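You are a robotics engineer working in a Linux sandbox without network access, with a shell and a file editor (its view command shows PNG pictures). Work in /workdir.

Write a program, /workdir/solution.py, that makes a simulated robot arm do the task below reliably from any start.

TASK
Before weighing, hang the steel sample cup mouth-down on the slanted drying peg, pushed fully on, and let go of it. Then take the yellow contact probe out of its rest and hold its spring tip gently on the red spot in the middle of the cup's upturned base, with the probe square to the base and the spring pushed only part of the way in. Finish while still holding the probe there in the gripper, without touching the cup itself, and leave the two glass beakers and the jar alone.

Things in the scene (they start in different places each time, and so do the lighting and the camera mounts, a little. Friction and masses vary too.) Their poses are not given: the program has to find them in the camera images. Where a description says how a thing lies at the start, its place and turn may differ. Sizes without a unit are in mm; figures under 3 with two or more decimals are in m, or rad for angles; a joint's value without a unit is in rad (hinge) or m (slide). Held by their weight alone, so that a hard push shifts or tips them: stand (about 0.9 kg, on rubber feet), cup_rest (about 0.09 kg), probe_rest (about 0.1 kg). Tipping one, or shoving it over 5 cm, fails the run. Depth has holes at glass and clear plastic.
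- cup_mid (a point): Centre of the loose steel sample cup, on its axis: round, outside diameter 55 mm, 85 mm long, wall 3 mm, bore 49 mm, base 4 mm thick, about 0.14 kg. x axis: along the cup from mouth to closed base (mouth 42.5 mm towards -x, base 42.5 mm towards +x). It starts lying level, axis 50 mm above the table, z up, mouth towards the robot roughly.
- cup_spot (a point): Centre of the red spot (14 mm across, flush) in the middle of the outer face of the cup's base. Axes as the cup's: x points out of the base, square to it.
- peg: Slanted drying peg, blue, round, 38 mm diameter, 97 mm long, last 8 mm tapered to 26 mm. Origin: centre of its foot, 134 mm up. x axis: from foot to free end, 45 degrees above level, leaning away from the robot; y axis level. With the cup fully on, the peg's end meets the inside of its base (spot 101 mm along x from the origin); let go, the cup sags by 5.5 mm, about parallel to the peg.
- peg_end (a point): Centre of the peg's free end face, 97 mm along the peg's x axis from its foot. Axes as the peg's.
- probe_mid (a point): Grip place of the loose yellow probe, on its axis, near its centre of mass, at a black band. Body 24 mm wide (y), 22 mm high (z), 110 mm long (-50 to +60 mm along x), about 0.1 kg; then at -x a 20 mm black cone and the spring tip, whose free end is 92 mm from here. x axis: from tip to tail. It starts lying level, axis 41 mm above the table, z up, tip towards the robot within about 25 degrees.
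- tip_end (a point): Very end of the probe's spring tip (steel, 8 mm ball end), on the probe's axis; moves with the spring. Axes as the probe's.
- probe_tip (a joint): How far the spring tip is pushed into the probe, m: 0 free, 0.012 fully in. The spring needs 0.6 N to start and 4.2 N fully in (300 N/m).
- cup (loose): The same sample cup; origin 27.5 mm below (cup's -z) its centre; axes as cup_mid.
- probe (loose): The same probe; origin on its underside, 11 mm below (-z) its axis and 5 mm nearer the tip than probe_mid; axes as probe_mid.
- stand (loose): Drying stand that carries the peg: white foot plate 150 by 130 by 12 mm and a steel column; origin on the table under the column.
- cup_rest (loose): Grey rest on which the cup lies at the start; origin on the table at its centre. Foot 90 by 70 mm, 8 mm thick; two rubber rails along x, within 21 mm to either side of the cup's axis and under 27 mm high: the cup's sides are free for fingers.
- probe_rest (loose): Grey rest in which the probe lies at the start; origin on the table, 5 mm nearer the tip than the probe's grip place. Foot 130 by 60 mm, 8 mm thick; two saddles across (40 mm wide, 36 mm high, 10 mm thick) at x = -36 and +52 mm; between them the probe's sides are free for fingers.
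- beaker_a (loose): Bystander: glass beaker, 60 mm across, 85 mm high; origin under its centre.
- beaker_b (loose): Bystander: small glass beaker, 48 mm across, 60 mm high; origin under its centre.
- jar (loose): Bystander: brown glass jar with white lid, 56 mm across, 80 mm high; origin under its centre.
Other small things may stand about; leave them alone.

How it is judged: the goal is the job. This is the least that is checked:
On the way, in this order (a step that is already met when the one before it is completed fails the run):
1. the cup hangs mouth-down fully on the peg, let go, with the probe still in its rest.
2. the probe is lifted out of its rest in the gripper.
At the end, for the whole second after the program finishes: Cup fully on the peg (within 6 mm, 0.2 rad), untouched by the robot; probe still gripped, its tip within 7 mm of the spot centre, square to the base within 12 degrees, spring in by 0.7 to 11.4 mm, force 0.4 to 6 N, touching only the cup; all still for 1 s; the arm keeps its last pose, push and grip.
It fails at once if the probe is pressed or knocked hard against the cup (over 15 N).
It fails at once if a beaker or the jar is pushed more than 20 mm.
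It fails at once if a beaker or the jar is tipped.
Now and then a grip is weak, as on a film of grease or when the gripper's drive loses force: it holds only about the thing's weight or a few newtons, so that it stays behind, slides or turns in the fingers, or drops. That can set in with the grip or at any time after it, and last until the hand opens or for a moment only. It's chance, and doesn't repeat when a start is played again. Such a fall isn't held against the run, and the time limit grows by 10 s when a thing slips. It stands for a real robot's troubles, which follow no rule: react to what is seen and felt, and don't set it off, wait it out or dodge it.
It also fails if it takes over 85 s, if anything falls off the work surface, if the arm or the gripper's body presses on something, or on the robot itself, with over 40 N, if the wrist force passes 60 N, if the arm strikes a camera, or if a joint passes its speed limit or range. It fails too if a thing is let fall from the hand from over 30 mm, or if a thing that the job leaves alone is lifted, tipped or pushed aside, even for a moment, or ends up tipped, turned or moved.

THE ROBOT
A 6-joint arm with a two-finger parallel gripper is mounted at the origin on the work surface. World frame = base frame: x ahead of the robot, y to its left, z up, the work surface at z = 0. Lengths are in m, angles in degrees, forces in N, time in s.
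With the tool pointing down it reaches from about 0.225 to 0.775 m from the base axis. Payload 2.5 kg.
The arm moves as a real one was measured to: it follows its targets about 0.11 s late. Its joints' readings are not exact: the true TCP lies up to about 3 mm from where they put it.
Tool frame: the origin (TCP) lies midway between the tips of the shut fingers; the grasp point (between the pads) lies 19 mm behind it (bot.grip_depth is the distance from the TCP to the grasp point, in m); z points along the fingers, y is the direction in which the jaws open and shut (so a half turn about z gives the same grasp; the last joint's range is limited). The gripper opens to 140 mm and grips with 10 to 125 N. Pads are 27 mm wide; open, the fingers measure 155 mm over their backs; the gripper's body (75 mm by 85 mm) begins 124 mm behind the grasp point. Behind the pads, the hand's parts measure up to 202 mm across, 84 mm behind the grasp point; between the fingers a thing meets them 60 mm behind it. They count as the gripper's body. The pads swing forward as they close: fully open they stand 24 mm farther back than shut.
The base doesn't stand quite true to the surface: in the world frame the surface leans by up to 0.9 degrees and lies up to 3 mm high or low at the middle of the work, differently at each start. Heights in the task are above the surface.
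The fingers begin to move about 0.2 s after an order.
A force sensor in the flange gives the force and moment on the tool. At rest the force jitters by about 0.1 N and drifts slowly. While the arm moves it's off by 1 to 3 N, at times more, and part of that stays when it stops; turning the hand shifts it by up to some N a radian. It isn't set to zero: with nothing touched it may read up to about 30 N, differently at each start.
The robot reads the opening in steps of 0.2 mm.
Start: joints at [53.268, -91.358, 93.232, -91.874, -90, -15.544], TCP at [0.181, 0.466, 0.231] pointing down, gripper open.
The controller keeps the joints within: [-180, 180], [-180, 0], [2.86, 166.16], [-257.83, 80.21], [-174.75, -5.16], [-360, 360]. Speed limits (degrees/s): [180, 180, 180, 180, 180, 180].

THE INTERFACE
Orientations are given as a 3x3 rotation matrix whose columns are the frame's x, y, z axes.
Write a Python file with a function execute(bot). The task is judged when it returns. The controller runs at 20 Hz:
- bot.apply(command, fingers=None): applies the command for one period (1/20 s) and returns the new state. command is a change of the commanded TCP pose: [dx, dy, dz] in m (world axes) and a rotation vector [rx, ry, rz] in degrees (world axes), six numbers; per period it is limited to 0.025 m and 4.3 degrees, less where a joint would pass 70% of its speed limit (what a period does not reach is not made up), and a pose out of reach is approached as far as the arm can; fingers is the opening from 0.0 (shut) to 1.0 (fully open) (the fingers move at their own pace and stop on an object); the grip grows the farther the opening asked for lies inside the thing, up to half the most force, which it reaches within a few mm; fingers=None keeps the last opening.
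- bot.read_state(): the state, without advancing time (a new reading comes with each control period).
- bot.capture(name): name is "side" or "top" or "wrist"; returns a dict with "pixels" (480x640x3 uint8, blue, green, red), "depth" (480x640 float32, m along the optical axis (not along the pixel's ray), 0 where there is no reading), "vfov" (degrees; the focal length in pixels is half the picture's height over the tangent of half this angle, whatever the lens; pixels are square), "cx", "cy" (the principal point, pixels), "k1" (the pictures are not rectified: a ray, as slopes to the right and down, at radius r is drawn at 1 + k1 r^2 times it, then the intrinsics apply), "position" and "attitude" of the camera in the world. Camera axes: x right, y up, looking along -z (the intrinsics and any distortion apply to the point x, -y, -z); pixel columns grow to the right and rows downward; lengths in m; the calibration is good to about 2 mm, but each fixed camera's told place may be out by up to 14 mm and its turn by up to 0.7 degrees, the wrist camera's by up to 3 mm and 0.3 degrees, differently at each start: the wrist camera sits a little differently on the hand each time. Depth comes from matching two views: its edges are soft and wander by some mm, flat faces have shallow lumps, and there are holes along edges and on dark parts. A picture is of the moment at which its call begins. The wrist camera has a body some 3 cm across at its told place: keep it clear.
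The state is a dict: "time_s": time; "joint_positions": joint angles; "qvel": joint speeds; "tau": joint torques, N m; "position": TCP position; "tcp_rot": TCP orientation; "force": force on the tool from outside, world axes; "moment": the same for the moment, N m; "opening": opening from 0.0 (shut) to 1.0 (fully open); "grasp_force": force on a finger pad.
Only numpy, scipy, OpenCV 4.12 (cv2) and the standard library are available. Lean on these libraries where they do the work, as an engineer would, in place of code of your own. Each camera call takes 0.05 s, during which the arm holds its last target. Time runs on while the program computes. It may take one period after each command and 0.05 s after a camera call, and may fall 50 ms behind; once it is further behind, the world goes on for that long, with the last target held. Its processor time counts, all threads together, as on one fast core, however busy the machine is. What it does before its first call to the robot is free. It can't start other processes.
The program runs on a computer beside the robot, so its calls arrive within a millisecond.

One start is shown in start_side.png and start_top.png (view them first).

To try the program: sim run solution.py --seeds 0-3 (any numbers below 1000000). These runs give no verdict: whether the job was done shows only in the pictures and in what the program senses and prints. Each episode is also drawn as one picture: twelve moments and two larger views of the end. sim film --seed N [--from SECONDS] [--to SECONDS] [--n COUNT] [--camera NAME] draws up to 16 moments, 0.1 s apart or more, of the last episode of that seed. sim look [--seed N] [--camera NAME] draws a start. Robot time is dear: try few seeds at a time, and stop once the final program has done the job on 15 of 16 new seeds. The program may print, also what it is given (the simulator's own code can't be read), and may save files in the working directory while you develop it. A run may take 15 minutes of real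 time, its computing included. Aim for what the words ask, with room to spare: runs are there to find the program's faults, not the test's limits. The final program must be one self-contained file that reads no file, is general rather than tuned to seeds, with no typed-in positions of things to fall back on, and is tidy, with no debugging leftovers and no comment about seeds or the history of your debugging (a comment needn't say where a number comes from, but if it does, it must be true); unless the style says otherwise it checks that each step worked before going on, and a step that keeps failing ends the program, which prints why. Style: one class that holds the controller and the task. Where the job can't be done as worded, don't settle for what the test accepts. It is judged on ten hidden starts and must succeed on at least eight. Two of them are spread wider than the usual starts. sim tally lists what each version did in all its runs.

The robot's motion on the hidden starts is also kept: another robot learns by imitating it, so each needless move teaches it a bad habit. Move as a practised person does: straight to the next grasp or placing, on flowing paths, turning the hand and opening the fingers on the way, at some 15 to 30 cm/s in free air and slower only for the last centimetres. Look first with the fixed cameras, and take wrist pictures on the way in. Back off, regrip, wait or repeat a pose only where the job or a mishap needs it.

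```bash
cd /workdir; ls -la; sim --help; nproc; python3 -c "import cv2,scipy,numpy;print(cv2.__version__,scipy.__version__,numpy.__version__)"
```

View /workdir/start_side.png

View /workdir/start_top.png

```text
total 740
drwxr-xr-x  3 agent agent   4096 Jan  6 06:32 .
drwxr-xr-x 23 root  root    4096 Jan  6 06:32 ..
drwxr-xr-x  2 agent agent   4096 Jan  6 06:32 pics
-rw-r--r--  1 agent agent 363184 Jan  1  1970 start_side.png
-rw-r--r--  1 agent agent 380307 Jan  1  1970 start_top.png
usage: sim [-h] {run,look,film,tally} ...

positional arguments:
  {run,look,film,tally}

options:
  -h, --help            show this help message and exit
4
4.12.0 1.16.1 2.3.5
```

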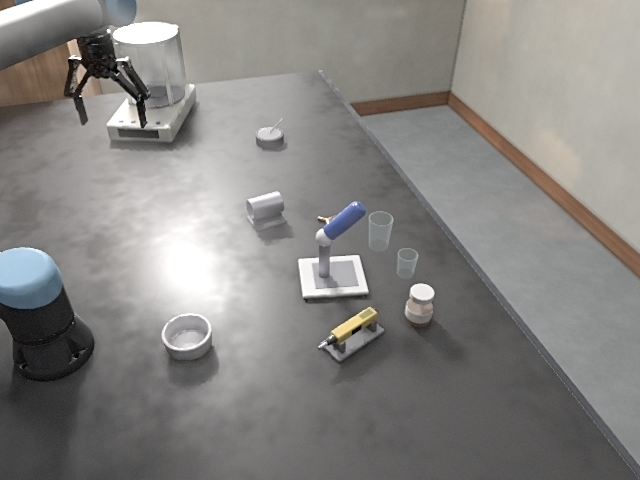

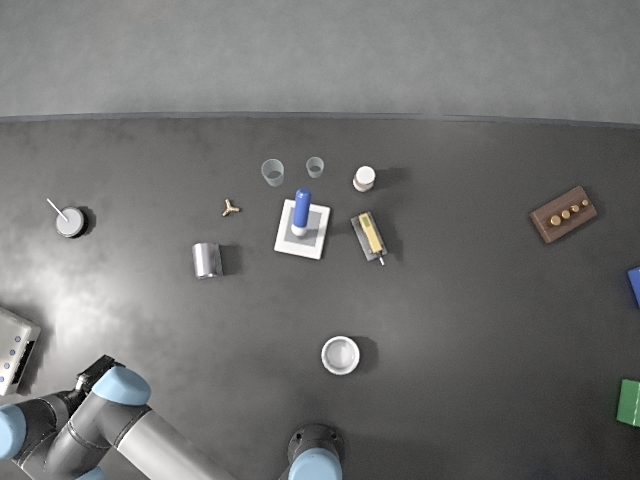

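```bash
cd /workdir; for c in run look film tally; do sim $c --help; done; for s in 1 2 3 4 5 6; do sim look --seed $s --camera top; done; ls pics
```

```text
usage: sim run [-h] [--seeds SEEDS] [--film] program

positional arguments:
  program

options:
  -h, --help     show this help message and exit
  --seeds SEEDS
  --film
usage: sim look [-h] [--seed SEED] [--camera CAMERA]

options:
  -h, --help       show this help message and exit
  --seed SEED
  --camera CAMERA
usage: sim film [-h] [--seed SEED] [--from START] [--to STOP] [--n N]
                [--camera CAMERA]

options:
  -h, --help       show this help message and exit
  --seed SEED
  --from START
  --to STOP
  --n N
  --camera CAMERA
usage: sim tally [-h] [program]

positional arguments:
  program

options:
  -h, --help  show this help message and exit
picture: /workdir/pics/look_1.png
picture: /workdir/pics/look_2.png
picture: /workdir/pics/look_3.png
picture: /workdir/pics/look_4.png
picture: /workdir/pics/look_5.png
picture: /workdir/pics/look_6.png
look_1.png
look_2.png
look_3.png
look_4.png
look_5.png
look_6.png
```

```bash
cd /workdir; python3 -c "
import cv2,numpy as np
im=[cv2.imread(f'pics/look_{i}.png') for i in range(1,7)]
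print(im[0].shape)
cv2.imwrite('m.png',np.vstack([np.hstack(im[:3]),np.hstack(im[3:])]))"
```

View /workdir/m.png

```text
(480, 640, 3)
```

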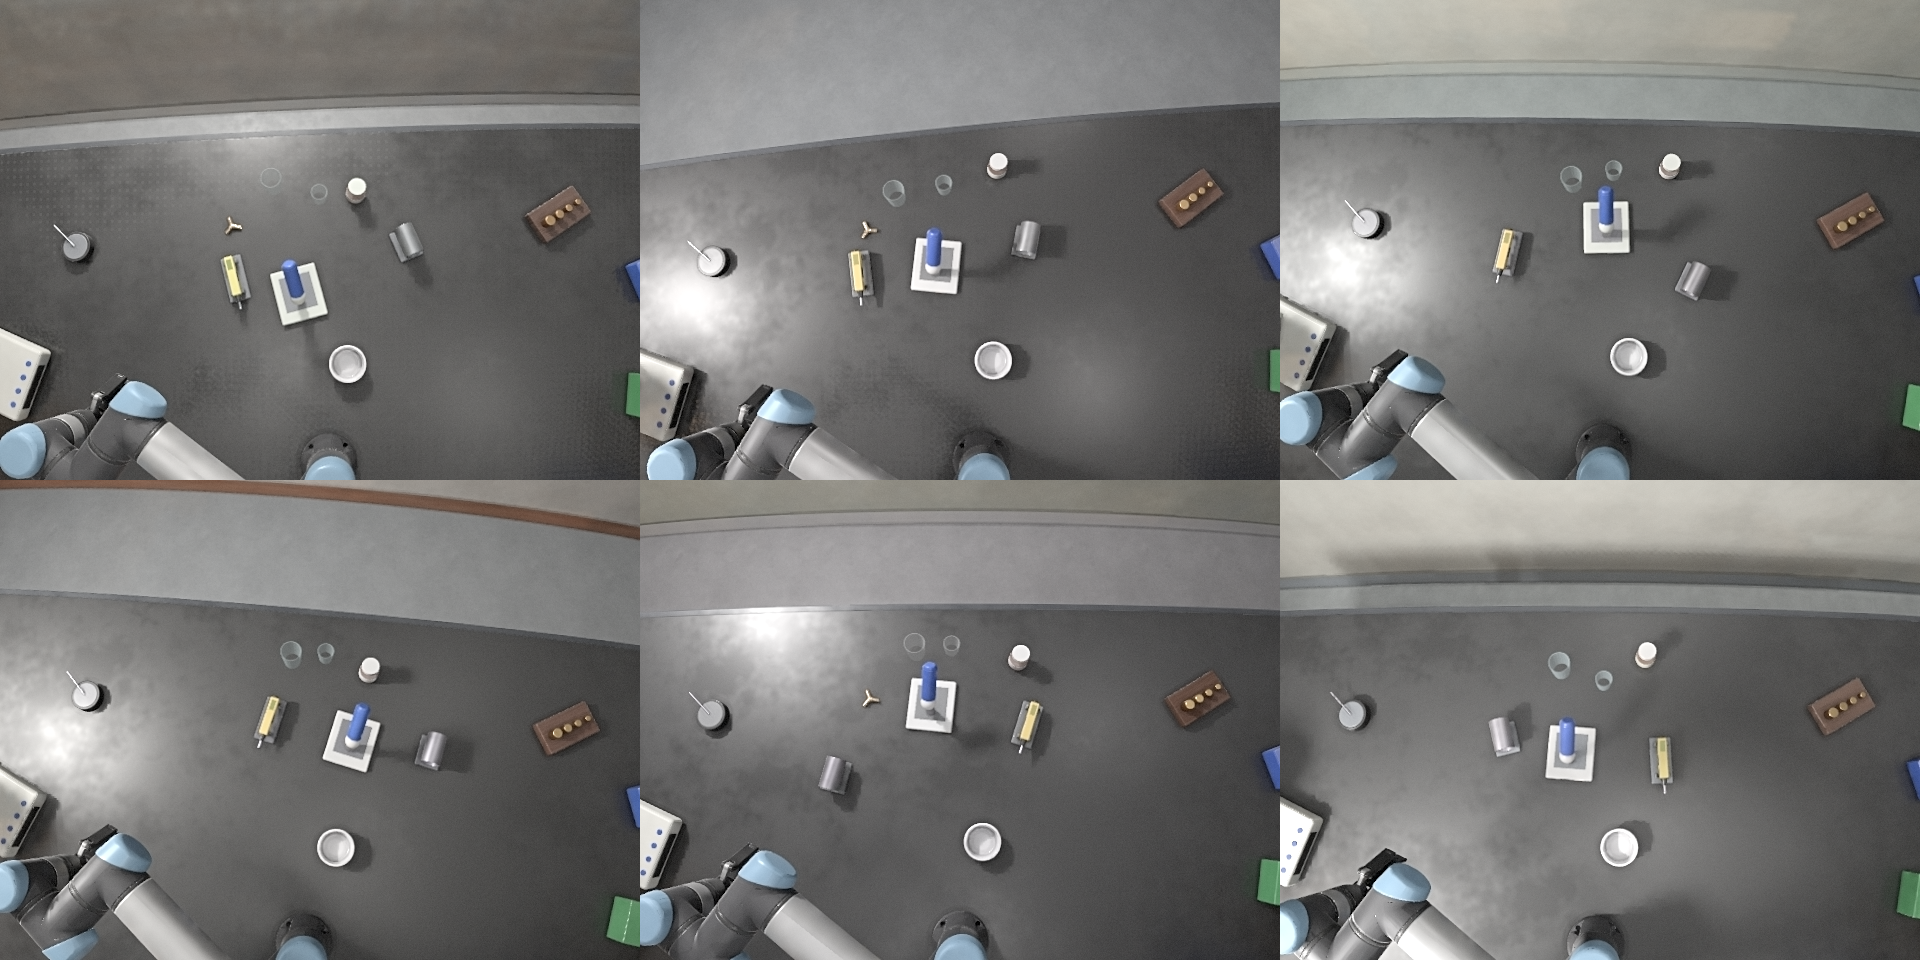

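```bash
cd /workdir; mkdir -p data; cat > cap.py <<'E'
import pickle,os,time,glob
import numpy as np
def execute(bot):
    d={n:bot.capture(n) for n in ('top','side','wrist')}
    d['state']=bot.read_state()
    k=len(glob.glob('/workdir/data/s*.pkl'))
    pickle.dump(d,open(f'/workdir/data/s{time.time():.3f}.pkl','wb'))
    print(d['state'],bot.grip_depth,[a for a in dir(bot) if a[0]!='_'])
    for n in ('top','side','wrist'): print(n,{k:v for k,v in d[n].items() if k not in('pixels','depth')})
E
time sim run cap.py --seeds 0-1; ls data pics
```

```text
seed 0: ran (1.45 s)
  peaks (forces smoothed over 0.04 s; joint_speed as a share of its limit): {'wrist_N': 0.03, 'joint_speed': 0.0}
  printed:
    {'time_s': 0.15, 'joint_positions': array([ 53.26788621, -91.35812043,  93.23169242, -91.87447   ,
           -90.00021046, -15.5441158 ]), 'qvel': array([-0.00368035,  0.01821359,  0.00856496,  0.00228487, -0.02282437,
           -0.00853483]), 'tau': array([ 4.37821373e-02, -2.28490789e+01, -2.36857754e+01, -2.63811801e+00,
            4.33812186e-03, -2.83976069e-02]), 'position': array([0.18071402, 0.46621334, 0.23120006]), 'tcp_rot': array([[ 3.61429264e-01,  9.32399532e-01,  1.23175989e-05],
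           [ 9.32399532e-01, -3.61429264e-01,  1.03642921e-05],
           [ 1.41156018e-05,  7.73896500e-06, -1.00000000e+00]]), 'force': array([  5.0735106 ,   9.42050628, -15.58287668]), 'moment': array([ 0.22830186, -0.29923787, -0.1001312 ]), 'grasp_force': 0.0, 'opening': 0.9995571428571428} 0.0188 ['PlanningError', 'apply', 'capture', 'grip_depth', 'read_state']
    top {'vfov': 56.21243139550618, 'cx': 320.8777232222695, 'cy': 241.1264314526716, 'k1': -0.10845422792438583, 'position': array([ 0.35863432, -0.01733958,  1.26209231]), 'attitude': array([[-0.03198373,  0.97989112, -0.19695289],
           [-0.99942706, -0.03353769, -0.00455884],
           [-0.01107251,  0.19669424,  0.98040235]])}
    side {'vfov': 47.203275381898585, 'cx': 317.2693319513584, 'cy': 248.74893447473605, 'k1': -0.011542655069674734, 'position': array([ 0.29743929, -0.85244837,  0.84736357]), 'attitude': array([[ 0.94815826,  0.20082333, -0.24630449],
           [-0.31778517,  0.59202638, -0.74061957],
           [-0.00291493,  0.78049648,  0.62515338]])}
    wrist {'vfov': 57.39772649981545, 'cx': 318.91367603508047, 'cy': 241.53746013690315, 'k1': -0.06453929078505106, 'position': array([0.20843582, 0.54302212, 0.45557824]), 'attitude': array([[ 9.32206785e-01,  3.50573433e-01,  8.99376356e-02],
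           [-3.61924861e-01,  9.03615924e-01,  2.29104032e-01],
           [-9.51292797e-04, -2.46122999e-01,  9.69238136e-01]])}
seed 1: ran (1.45 s)
  peaks (forces smoothed over 0.04 s; joint_speed as a share of its limit): {'wrist_N': 0.02, 'joint_speed': 0.0}
  printed:
    {'time_s': 0.15, 'joint_positions': array([ 53.26788621, -91.35812043,  93.23169242, -91.8730949 ,
           -90.00021046, -15.5441158 ]), 'qvel': array([-0.03027229,  0.04445442, -0.03418631, -0.01326626, -0.04370344,
           -0.04478488]), 'tau': array([-3.83112852e-01, -2.22550476e+01, -2.37146316e+01, -2.73507723e+00,
           -2.29574008e-03, -1.47491466e-03]), 'position': array([0.18070908, 0.46620672, 0.23119766]), 'tcp_rot': array([[ 3.61429264e-01,  9.32399532e-01, -2.03618767e-06],
           [ 9.32399532e-01, -3.61429264e-01, -8.87028121e-06],
           [-9.00658386e-06,  1.30743878e-06, -1.00000000e+00]]), 'force': array([ 1.34894144, -9.2617714 , -3.99220918]), 'moment': array([-0.09727675,  0.03569855, -0.10688836]), 'grasp_force': 0.0, 'opening': 0.9995571428571428} 0.0188 ['PlanningError', 'apply', 'capture', 'grip_depth', 'read_state']
    top {'vfov': 56.21243139550618, 'cx': 320.8777232222695, 'cy': 241.1264314526716, 'k1': -0.10845422792438583, 'position': array([0.34587437, 0.00752075, 1.27761467]), 'attitude': array([[-0.04113018,  0.9803943 , -0.19270529],
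           [-0.99908104, -0.04268255, -0.0039093 ],
           [-0.01205781,  0.19236741,  0.98124889]])}
    side {'vfov': 47.203275381898585, 'cx': 317.2693319513584, 'cy': 248.74893447473605, 'k1': -0.011542655069674734, 'position': array([ 0.30746326, -0.83079285,  0.87207821]), 'attitude': array([[ 0.93922128,  0.24641549, -0.23904557],
           [-0.34152475,  0.59966115, -0.72371773],
           [-0.03498892,  0.76137107,  0.64737151]])}
    wrist {'vfov': 57.39772649981545, 'cx': 318.91367603508047, 'cy': 241.53746013690315, 'k1': -0.06453929078505106, 'position': array([0.20843708, 0.54302144, 0.45557731]), 'attitude': array([[ 9.32206852e-01,  3.50573257e-01,  8.99376303e-02],
           [-3.61924690e-01,  9.03615973e-01,  2.29104108e-01],
           [-9.51306145e-04, -2.46123068e-01,  9.69238119e-01]])}
2 run
data:
s1799217189.813.pkl
s1799217190.387.pkl

pics:
look_1.png
look_2.png
look_3.png
look_4.png
look_5.png
look_6.png

real	0m3.587s
user	0m0.017s
sys	0m0.008s
```

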